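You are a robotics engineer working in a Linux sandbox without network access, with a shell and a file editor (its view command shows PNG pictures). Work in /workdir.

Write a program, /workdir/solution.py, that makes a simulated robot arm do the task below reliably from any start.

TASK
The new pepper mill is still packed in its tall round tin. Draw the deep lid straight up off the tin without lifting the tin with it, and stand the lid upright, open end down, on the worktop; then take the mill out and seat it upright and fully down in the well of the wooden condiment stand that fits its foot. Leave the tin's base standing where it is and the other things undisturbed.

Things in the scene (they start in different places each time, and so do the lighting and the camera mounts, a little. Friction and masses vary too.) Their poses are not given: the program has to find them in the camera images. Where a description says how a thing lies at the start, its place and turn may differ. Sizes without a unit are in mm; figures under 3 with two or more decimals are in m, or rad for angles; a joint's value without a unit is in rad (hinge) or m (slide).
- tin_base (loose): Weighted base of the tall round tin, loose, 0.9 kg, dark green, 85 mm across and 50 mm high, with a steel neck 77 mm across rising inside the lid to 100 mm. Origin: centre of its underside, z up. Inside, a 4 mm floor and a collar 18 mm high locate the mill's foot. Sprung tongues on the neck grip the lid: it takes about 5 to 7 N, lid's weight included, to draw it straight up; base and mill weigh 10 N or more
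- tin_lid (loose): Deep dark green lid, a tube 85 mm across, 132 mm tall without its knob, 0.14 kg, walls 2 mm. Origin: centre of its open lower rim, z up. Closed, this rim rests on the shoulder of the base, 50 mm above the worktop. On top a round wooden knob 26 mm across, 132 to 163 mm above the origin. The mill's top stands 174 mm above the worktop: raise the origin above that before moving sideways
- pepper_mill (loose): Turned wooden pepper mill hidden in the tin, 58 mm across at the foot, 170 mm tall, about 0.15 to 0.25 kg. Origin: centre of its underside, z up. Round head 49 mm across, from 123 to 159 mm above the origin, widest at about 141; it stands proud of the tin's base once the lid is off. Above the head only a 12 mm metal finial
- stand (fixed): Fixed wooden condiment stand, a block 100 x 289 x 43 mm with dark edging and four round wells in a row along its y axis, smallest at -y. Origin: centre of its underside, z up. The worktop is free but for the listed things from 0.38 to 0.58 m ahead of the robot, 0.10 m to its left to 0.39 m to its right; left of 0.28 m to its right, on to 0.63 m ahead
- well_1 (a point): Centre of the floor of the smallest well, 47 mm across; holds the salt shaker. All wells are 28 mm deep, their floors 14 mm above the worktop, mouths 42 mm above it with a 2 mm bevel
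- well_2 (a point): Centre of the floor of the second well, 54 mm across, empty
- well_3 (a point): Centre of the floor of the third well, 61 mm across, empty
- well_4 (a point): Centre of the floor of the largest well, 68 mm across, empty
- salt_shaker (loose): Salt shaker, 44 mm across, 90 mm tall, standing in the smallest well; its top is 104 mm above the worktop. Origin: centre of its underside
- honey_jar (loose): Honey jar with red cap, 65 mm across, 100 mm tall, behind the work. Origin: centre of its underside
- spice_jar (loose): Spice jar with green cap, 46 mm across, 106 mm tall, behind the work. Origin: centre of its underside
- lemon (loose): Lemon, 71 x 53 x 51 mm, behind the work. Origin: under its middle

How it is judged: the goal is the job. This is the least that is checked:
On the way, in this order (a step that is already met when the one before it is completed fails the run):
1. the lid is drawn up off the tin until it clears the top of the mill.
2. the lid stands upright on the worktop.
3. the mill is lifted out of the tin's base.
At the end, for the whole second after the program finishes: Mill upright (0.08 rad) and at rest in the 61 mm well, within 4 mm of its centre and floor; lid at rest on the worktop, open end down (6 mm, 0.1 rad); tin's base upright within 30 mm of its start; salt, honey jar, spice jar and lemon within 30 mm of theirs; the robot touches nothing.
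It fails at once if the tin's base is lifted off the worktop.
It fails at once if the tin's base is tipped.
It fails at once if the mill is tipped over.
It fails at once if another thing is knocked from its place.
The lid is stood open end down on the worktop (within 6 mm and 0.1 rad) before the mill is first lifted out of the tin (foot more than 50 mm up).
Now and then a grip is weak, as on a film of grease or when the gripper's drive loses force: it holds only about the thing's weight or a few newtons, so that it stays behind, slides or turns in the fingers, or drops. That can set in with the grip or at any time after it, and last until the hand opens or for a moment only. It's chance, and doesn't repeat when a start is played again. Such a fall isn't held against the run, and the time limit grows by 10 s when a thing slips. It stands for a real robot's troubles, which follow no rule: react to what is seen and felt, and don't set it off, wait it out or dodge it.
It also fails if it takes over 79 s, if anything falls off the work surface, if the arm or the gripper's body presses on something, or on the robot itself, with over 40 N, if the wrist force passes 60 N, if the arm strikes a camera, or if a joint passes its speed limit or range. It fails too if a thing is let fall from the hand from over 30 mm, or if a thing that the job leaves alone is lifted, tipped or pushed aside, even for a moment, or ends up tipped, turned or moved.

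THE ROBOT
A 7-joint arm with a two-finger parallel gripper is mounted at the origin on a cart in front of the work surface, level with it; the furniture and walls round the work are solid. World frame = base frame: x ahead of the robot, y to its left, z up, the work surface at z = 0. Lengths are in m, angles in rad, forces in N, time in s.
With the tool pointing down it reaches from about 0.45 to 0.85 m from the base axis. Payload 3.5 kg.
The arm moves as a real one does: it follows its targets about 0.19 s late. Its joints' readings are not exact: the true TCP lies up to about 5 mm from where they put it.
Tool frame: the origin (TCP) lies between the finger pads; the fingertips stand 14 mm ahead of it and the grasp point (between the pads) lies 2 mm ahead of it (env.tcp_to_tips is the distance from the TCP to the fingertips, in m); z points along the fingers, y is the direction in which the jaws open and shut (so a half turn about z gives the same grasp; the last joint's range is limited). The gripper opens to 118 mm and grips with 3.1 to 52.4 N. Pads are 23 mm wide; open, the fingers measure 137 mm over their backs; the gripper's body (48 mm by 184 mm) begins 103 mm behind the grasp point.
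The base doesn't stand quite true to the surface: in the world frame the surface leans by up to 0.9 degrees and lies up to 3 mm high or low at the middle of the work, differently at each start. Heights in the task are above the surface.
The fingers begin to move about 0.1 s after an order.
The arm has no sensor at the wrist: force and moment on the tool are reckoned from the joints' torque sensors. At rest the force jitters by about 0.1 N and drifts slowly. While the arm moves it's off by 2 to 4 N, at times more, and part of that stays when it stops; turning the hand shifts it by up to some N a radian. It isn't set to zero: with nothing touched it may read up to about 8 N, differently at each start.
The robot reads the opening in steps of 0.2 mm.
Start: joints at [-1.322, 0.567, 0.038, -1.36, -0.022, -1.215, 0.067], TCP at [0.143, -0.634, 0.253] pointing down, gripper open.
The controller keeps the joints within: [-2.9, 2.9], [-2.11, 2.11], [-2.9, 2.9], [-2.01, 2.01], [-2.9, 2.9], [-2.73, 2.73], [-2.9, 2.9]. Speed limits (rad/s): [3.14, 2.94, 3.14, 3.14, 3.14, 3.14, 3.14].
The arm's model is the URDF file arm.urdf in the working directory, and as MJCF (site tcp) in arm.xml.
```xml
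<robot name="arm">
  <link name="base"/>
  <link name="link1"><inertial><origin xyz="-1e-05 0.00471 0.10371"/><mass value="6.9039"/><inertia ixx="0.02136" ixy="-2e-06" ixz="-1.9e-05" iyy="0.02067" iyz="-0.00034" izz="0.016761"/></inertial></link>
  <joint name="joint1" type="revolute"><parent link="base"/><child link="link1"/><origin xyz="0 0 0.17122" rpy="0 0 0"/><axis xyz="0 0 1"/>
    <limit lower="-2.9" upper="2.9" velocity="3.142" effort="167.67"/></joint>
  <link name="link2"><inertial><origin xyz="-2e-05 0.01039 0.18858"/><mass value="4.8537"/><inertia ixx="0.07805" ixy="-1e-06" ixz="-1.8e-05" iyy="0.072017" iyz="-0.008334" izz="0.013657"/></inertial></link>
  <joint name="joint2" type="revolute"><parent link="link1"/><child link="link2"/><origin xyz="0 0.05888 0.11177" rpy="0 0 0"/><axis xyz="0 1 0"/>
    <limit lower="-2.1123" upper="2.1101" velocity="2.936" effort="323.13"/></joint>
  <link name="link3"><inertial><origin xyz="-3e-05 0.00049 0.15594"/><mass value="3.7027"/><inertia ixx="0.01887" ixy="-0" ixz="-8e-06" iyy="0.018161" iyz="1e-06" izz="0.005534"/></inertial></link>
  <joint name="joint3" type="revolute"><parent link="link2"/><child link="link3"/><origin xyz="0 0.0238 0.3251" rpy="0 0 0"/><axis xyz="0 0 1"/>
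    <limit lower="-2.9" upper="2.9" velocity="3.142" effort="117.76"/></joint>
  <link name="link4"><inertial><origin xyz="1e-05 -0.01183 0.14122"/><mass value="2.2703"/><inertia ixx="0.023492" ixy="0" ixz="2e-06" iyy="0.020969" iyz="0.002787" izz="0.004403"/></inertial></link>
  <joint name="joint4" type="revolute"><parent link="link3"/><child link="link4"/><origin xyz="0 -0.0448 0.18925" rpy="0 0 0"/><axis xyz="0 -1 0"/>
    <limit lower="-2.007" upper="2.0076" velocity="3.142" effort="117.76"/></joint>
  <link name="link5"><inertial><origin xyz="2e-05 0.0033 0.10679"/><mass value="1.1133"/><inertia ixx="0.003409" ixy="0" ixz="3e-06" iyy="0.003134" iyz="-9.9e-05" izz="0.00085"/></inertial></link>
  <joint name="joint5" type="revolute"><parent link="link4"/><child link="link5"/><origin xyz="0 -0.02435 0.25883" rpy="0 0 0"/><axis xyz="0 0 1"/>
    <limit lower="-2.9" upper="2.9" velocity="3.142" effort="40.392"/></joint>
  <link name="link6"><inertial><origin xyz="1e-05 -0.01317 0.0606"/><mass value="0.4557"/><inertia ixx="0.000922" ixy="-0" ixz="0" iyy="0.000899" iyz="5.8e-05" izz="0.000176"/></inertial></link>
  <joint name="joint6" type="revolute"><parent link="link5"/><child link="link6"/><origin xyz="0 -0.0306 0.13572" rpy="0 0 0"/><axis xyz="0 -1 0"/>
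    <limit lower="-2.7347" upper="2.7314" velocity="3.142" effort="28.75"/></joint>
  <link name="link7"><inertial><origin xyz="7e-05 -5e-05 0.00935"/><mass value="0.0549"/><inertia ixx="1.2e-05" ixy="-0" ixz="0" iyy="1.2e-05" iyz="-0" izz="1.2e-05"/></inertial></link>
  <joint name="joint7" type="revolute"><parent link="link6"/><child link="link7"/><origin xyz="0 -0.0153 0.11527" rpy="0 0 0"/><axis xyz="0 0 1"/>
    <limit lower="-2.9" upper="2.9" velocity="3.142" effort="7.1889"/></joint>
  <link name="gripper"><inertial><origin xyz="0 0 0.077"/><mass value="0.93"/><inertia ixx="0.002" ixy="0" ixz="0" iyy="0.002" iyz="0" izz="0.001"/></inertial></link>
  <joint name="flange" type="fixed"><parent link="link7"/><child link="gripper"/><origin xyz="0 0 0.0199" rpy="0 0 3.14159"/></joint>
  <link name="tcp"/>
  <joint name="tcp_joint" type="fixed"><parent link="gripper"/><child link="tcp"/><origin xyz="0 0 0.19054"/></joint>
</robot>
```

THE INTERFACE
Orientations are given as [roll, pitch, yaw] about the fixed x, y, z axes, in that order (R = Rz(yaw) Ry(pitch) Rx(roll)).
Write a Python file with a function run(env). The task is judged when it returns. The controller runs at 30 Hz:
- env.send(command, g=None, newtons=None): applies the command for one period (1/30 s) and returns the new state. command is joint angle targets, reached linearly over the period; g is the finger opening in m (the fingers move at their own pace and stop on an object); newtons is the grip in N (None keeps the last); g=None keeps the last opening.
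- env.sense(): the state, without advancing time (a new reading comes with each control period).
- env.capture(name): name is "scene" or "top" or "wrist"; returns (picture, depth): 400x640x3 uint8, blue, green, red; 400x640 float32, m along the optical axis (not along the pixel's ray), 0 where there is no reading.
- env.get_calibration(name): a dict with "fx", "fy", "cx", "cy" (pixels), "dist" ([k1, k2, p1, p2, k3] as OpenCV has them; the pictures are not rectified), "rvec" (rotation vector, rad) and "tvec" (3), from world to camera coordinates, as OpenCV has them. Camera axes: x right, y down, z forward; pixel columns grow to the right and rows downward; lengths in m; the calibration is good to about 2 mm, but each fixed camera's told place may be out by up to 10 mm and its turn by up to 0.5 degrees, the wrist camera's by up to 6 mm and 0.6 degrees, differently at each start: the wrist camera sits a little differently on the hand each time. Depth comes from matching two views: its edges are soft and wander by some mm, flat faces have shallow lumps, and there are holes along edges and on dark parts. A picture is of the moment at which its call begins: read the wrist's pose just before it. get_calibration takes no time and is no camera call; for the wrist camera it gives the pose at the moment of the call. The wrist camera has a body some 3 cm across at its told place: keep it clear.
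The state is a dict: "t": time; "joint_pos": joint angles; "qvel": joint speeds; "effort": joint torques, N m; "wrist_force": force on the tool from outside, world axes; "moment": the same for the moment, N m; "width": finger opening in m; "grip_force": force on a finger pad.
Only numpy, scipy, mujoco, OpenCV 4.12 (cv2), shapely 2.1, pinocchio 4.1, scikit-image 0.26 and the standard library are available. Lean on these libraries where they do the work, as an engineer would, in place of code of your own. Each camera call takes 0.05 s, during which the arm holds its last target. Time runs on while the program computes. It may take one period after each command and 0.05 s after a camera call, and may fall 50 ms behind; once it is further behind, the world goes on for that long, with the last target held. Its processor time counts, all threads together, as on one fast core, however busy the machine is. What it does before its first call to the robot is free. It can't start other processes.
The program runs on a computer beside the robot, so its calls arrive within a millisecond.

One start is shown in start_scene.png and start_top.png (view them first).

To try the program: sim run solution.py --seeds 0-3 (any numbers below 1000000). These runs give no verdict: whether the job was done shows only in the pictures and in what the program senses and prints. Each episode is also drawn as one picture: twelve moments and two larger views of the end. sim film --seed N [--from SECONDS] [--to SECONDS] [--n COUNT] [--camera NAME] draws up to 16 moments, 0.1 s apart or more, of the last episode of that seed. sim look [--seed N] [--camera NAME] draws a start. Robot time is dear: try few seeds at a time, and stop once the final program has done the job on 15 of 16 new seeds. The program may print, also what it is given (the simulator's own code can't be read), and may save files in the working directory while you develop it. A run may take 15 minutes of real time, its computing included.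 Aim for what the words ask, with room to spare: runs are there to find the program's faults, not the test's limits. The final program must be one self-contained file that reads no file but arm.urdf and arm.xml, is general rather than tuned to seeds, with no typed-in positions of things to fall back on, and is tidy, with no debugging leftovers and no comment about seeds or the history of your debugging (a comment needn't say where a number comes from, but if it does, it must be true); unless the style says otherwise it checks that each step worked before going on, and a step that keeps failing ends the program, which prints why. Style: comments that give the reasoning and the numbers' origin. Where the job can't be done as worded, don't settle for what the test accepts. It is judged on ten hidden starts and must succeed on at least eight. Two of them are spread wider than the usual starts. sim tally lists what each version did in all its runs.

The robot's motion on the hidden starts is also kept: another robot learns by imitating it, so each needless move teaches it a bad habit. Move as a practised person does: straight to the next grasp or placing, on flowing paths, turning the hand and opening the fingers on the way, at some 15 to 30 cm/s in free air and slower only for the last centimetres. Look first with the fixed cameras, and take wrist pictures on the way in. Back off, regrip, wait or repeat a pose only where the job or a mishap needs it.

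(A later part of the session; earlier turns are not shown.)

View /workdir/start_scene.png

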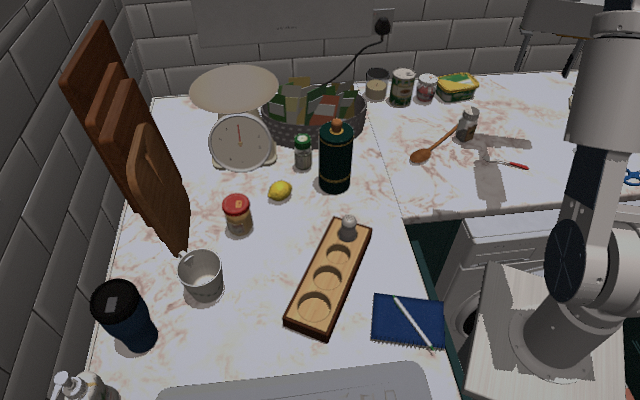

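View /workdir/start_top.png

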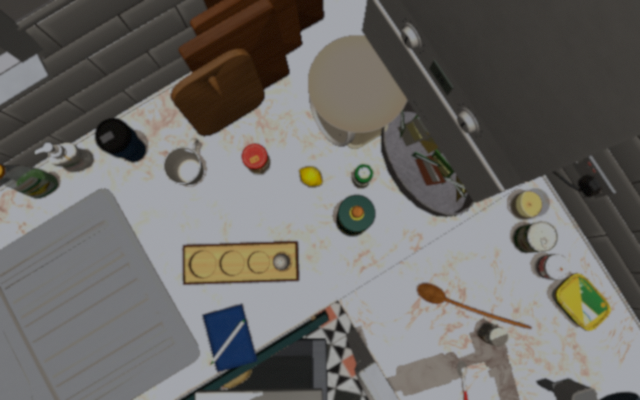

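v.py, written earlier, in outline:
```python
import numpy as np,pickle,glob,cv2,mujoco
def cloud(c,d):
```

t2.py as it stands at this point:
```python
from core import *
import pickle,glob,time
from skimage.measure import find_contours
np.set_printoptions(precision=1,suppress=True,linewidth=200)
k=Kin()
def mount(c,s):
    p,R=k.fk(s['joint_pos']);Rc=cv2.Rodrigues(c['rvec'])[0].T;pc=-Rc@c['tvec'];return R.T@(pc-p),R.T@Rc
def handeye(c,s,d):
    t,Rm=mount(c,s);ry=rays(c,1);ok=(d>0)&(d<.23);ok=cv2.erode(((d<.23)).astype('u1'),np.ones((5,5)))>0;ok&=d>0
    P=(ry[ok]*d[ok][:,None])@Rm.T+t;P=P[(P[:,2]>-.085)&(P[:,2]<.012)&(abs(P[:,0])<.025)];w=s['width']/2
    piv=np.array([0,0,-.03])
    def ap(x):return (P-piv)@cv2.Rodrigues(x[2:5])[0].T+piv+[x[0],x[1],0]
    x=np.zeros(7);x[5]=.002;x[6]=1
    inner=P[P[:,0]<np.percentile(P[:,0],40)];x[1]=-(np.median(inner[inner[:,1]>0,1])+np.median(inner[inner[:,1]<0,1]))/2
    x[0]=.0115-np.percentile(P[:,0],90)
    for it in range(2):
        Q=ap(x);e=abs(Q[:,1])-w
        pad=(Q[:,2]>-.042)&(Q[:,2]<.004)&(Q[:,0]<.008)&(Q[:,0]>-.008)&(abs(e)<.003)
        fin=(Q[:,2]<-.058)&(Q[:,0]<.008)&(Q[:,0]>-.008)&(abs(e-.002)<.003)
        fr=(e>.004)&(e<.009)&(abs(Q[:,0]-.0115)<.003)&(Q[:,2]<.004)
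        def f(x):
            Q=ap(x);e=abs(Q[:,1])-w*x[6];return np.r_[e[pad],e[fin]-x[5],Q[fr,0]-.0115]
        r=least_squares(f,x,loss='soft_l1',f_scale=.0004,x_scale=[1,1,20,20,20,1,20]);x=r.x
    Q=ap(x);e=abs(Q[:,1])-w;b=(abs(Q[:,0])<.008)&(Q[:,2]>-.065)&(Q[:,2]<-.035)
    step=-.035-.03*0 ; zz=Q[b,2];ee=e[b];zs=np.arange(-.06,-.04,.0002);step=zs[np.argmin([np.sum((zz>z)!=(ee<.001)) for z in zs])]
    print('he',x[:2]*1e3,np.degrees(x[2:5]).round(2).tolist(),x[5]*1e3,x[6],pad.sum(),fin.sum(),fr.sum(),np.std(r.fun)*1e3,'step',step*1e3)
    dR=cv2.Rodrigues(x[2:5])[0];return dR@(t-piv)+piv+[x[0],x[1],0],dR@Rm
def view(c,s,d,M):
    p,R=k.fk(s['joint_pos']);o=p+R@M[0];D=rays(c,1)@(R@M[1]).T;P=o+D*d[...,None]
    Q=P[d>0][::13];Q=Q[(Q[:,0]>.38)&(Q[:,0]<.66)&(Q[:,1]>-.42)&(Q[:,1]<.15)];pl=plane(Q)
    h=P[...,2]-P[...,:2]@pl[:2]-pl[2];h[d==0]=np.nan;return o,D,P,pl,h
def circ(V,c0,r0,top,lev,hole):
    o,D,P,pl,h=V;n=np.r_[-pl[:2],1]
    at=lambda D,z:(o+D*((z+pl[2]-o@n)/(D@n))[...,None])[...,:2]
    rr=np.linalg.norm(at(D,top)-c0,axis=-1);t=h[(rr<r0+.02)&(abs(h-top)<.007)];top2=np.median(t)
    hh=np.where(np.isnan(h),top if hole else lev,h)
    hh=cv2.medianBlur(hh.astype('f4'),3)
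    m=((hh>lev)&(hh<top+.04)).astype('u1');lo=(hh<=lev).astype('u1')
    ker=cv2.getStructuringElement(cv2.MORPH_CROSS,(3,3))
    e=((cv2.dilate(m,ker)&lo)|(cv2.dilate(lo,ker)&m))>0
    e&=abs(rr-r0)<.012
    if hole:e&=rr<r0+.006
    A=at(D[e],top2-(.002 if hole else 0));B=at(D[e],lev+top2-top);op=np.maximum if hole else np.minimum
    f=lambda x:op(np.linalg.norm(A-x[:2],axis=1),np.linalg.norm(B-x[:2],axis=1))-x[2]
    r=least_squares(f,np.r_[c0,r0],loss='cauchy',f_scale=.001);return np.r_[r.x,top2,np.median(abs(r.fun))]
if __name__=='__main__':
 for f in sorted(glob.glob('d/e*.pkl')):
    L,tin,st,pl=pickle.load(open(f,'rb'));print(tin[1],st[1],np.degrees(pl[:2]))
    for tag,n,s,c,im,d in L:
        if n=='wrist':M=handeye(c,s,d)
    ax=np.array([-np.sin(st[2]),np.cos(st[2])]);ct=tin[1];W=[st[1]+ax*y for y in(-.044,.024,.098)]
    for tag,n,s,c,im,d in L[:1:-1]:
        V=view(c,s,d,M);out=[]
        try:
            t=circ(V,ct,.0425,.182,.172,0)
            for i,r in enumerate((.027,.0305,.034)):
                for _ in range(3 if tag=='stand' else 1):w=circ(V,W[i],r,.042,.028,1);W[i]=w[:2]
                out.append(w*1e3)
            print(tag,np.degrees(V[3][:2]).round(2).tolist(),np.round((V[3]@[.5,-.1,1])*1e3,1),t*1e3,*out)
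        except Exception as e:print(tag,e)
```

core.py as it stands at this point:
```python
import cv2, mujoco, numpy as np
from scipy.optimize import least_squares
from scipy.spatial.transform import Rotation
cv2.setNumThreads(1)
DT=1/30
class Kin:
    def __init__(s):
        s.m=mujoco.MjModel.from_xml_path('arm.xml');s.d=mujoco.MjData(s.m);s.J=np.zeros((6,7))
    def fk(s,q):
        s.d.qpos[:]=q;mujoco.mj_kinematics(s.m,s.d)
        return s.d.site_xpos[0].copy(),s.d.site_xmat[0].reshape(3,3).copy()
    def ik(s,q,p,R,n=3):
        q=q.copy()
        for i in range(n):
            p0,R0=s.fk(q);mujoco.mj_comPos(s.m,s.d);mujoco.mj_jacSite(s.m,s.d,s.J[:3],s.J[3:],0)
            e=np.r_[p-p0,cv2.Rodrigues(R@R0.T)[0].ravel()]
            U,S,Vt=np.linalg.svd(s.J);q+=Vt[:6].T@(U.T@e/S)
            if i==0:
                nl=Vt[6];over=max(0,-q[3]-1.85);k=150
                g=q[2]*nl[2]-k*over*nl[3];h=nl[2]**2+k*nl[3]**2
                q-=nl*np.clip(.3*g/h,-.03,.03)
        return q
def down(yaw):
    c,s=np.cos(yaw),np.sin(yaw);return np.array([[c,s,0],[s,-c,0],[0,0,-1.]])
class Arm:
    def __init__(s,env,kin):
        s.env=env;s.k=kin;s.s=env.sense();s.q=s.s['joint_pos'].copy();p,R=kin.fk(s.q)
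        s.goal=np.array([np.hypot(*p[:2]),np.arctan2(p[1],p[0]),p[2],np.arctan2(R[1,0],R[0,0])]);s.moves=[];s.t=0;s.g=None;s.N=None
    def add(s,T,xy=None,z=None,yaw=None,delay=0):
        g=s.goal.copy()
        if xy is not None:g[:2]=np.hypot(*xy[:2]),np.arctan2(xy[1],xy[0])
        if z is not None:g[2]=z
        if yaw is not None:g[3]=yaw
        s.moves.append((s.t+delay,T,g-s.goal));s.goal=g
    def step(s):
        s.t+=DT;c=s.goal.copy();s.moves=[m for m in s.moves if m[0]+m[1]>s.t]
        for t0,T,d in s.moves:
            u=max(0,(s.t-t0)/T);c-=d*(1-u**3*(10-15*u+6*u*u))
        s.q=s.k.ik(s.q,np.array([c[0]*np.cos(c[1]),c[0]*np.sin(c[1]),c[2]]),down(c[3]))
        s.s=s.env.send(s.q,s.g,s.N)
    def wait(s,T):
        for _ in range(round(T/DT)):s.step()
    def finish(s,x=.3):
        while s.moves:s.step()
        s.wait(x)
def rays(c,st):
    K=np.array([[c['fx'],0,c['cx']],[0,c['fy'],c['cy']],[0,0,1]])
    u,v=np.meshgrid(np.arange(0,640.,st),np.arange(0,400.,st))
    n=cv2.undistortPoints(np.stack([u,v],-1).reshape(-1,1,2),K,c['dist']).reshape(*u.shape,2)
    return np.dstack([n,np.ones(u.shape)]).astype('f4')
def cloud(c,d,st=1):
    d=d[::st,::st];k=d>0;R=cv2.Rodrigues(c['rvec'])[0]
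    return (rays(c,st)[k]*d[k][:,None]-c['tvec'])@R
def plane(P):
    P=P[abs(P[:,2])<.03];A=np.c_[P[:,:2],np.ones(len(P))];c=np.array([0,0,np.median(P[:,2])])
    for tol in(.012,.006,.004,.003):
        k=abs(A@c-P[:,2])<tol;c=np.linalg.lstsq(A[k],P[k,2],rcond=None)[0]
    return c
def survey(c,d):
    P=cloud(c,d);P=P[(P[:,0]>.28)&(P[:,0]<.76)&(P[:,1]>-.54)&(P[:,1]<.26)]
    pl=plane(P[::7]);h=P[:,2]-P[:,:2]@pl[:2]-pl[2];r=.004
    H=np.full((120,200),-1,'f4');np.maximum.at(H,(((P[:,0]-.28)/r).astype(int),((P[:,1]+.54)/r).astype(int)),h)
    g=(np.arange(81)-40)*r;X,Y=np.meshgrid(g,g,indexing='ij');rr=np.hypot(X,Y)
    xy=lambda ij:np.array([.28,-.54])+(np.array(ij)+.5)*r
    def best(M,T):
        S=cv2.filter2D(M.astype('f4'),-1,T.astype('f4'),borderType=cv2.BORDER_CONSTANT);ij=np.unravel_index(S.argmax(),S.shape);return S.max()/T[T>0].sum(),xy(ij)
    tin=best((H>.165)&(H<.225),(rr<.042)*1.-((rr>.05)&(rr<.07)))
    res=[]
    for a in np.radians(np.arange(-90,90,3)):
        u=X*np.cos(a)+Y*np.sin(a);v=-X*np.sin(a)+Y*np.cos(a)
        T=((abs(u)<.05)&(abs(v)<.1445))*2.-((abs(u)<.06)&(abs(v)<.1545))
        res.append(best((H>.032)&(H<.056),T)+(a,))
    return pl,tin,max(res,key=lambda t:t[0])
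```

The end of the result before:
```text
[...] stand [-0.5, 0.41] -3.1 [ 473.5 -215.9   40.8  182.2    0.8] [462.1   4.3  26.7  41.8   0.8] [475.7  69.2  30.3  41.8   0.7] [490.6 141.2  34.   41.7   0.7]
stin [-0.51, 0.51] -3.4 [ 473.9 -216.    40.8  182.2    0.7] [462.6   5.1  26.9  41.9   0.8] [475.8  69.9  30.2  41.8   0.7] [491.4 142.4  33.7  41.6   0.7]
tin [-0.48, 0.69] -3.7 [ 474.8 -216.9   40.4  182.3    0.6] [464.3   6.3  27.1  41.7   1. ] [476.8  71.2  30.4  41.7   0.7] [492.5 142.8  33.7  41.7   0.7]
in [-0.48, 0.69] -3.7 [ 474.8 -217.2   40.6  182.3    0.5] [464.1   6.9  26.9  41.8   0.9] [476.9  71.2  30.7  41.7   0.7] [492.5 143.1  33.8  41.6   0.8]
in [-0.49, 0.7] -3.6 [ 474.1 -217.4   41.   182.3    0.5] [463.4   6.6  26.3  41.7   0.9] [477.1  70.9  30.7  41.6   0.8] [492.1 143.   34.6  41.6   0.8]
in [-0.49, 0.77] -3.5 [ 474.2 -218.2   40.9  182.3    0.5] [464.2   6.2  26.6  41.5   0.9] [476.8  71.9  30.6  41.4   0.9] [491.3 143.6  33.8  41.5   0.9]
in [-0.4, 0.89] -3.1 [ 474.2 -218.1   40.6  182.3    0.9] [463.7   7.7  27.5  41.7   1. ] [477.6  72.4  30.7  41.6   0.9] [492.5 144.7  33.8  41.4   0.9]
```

```bash
cd /workdir; cat core.py > ex2.py; sed -n '2,/^if __name__/p' t2.py | grep -v '^if __name' | sed 's/Q\[fr,0\]-.0115/Q[fr,0]-.0105/' >> ex2.py; cat >> ex2.py <<'E'
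def run(env):
    a=Arm(env,k);L=[];S=[];st0=a.step
    def step():st0();S.append((a.s,a.q.copy(),a.g))
    a.step=step
    def cap(n,tag):
        s=env.sense();c=env.get_calibration(n);im,d=env.capture(n);L.append((tag,n,s,c,im,d));return c,s,d
    M=handeye(*cap('wrist','start'));c,s,d=cap('top','start');pl,tin,st=survey(c,d)
    a.add(2.6,xy=tin[1],yaw=-.2);a.add(1.2,z=.27);a.finish()
    V=view(*cap('wrist','tin'),M);t=circ(V,tin[1],.0425,.182,.172,0)[:2];t=circ(V,t,.0425,.182,.172,0)[:2];pl=V[3];Z=lambda p:pl@[*p,1]
    ax=np.array([-np.sin(st[2]),np.cos(st[2])]);w=st[1]+ax*.024
    for _ in range(3):w=circ(V,w,.0305,.042,.028,1)[:2]
    a.g=.06;a.add(1.2,xy=t-pl[:2]*.018,z=Z(t)+.2);a.finish();cap('wrist','pre');a.g=0;a.N=25;a.wait(.9);cap('wrist','grip')
    a.add(1.8,z=Z(t)+.34,xy=t-pl[:2]*.1);a.finish();cap('wrist','up');cap('scene','up')
    spot=np.array([.595,-.2 if t[1]<-.12 else .06]);spot=t+(spot-t)/np.linalg.norm(spot-t)*.125;print(t,spot,w)
    a.add(1,xy=spot);a.add(1.5,z=Z(spot)+.16,delay=.8);a.finish(0);a.add(1,z=Z(spot)+.149);a.finish();cap('wrist','down');a.g=.085;a.wait(.6)
    a.add(.8,z=.22);a.add(1,xy=t,delay=.5);a.finish();cap('wrist','mill');cap('scene','mill');cap('top','mill')
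    a.add(1.2,z=Z(t)+.143);a.finish();cap('wrist','pre');a.g=0;a.N=30;a.wait(.9);cap('wrist','grip')
    a.add(1.4,z=Z(t)+.143+.12);a.finish();cap('wrist','up');a.add(1.6,xy=w);a.finish();cap('wrist','over');cap('scene','over')
    a.add(1,z=Z(w)+.139+.06);a.finish();cap('wrist','low')
    a.add(2,z=Z(w)+.139+.0135);a.finish();cap('wrist','seat');a.g=.085;a.wait(.6);a.add(1,z=.25);a.finish();cap('wrist','end')
    pickle.dump((L,S,M,t,w,pl),open('d/f%d.pkl'%(time.time()*1000),'wb'))
E
sim run ex2.py --seeds 2; cat > v5.py <<'E'
from v import *
import sys
L=pickle.load(open(sorted(glob.glob('d/f*.pkl'))[-1],'rb'))[0]
T=[]
for tag,n,s,c,im,d in L[2:]:
    im=im.copy();cv2.putText(im,'%s %.2f'%(tag,s['t']),(5,390),0,.7,(0,255,255),2);T.append(im)
T+=[T[0]*0]*(-len(T)%4)
cv2.imwrite('a.png',np.vstack([np.hstack(T[i:i+4]) for i in range(0,len(T),4)]))
E
python v5.py; python -c "import matplotlib"
```

View /workdir/a.png

```text
seed 2: stopped at 9.76 s: the force at the wrist passed 60 N (9.76 s, 0.17 s of it while the program computed)
  peaks (forces smoothed over 0.04 s; joint_speed as a share of its limit): {'wrist_N': 64.33, 'joint_speed': 0.19}
  printed:
    he [ 4.5 -0.3] [0.09, -0.23, -0.31] 2.7374293776078558 1.000313522168044 1461 2420 1819 0.4168409754990275 step -46.40000000000008
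    [ 0.5 -0.2] [ 0.6 -0.2] [0.5 0.1]
seed 2 drawn, picture: /workdir/pics/film_10_2.png
1 run
Traceback (most recent call last):
  File "/workdir/v5.py", line 3, in <module>
    L=pickle.load(open(sorted(glob.glob('d/f*.pkl'))[-1],'rb'))[0]
                       ~~~~~~~~~~~~~~~~~~~~~~~~~~~~~^^^^
IndexError: list index out of range
Traceback (most recent call last):
  File "<string>", line 1, in <module>
    import matplotlib
ModuleNotFoundError: No module named 'matplotlib'
```

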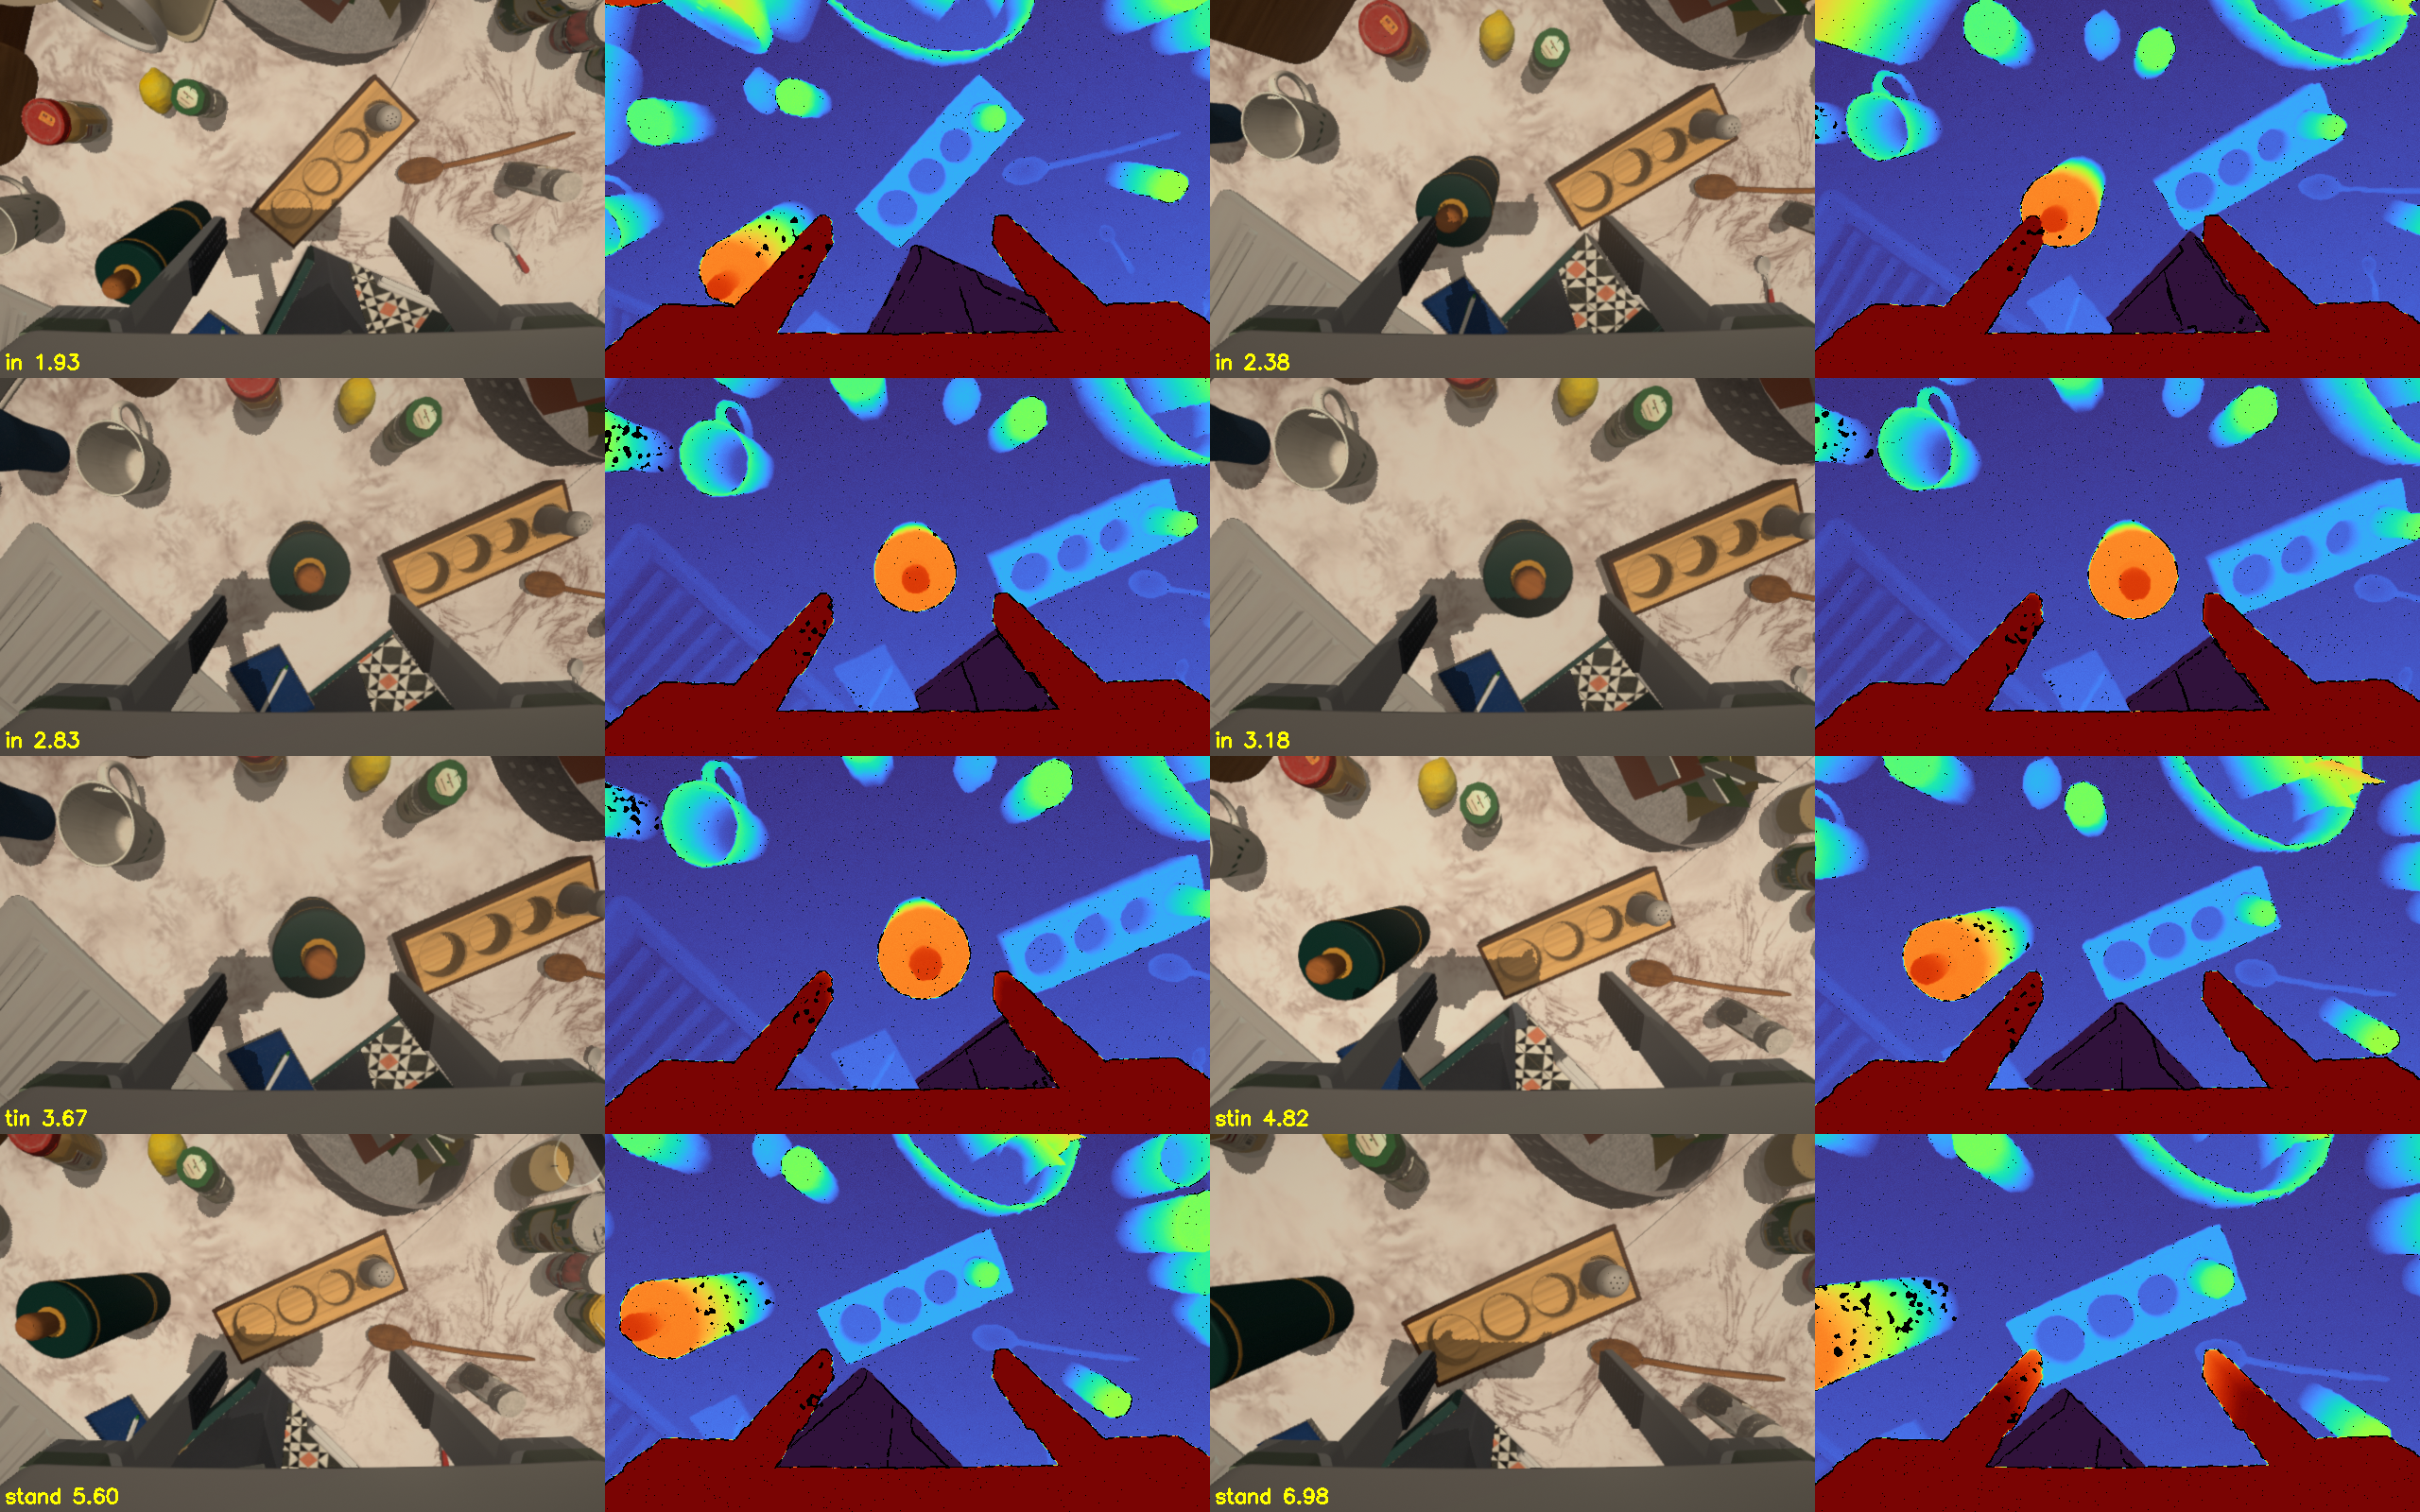

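```bash
cd /workdir; sim film --seed 2 --from 5.3 --to 9.76 --n 12
```

View /workdir/pics/film_10_2.png

```text
picture: /workdir/pics/part_0_2.png
```

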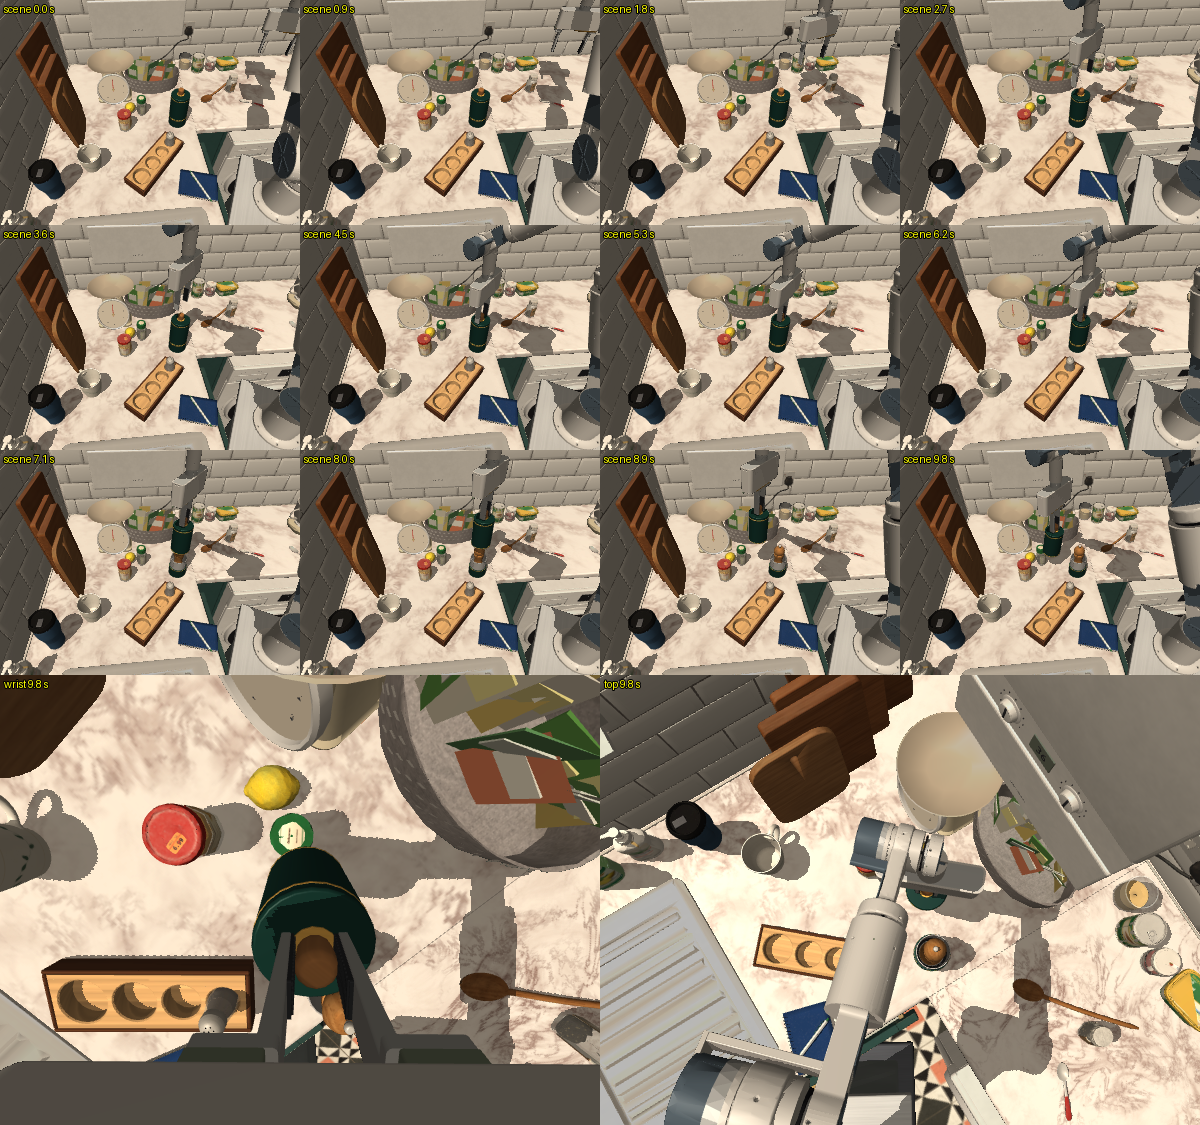

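```bash
cd /workdir; python - <<'E'
s=open('ex2.py').read()
s=s.replace("    return pl,tin,max(res","    global HM;HM=H\n    return pl,tin,max(res")
s=s.replace("spot=np.array([.595,-.2 if t[1]<-.12 else .06]);spot=t+(spot-t)/np.linalg.norm(spot-t)*.125;","""free=(abs(cv2.medianBlur(HM,3))<.008).astype('u1');D=cv2.distanceTransform(free,cv2.DIST_L2,5)*.004
    G=np.dstack(np.meshgrid(.282+np.arange(120)*.004,-.538+np.arange(200)*.004,indexing='ij'));cost=np.linalg.norm(G-t,axis=-1)+9*((D<.075)|(np.linalg.norm(G,axis=-1)<.48)|(G[...,0]>.6)|(G[...,0]<.4)|(G[...,1]<-.36));spot=G.reshape(-1,2)[cost.argmin()];print(spot.tolist());""")
s=s.replace("def run(env):\n    a=Arm(env,k);L=[];S=[];","L=[];S=[];X=[]\ndef run(env):\n    try:go(env)\n    finally:pickle.dump((L,S,*X),open('d/f%d.pkl'%(time.time()*1000),'wb'))\ndef go(env):\n    a=Arm(env,k);")
s=s.replace("    a.g=.06;","    X.extend([M,t,w,pl]);a.g=.06;")
s=s[:s.rindex("    pickle.dump((L,S,M")]
open('ex2.py','w').write(s)
E
sim run ex2.py --seeds 2; python v5.py
```

View /workdir/a.png

```text
seed 2: stopped at 23.26 s: the force at the wrist passed 60 N (23.26 s, 0.2 s of it while the program computed)
  peaks (forces smoothed over 0.04 s; joint_speed as a share of its limit): {'wrist_N': 60.33, 'joint_speed': 0.22}
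  printed:
    he [ 4.5 -0.3] [0.09, -0.23, -0.31] 2.7374293776078558 1.000313522168044 1461 2420 1819 0.4168409754990275 step -46.40000000000008
    [0.40199999999999997, -0.31400000000000006]
    [ 0.5 -0.2] [ 0.4 -0.3] [0.5 0.1]
seed 2 drawn, picture: /workdir/pics/film_11_2.png
1 run
```

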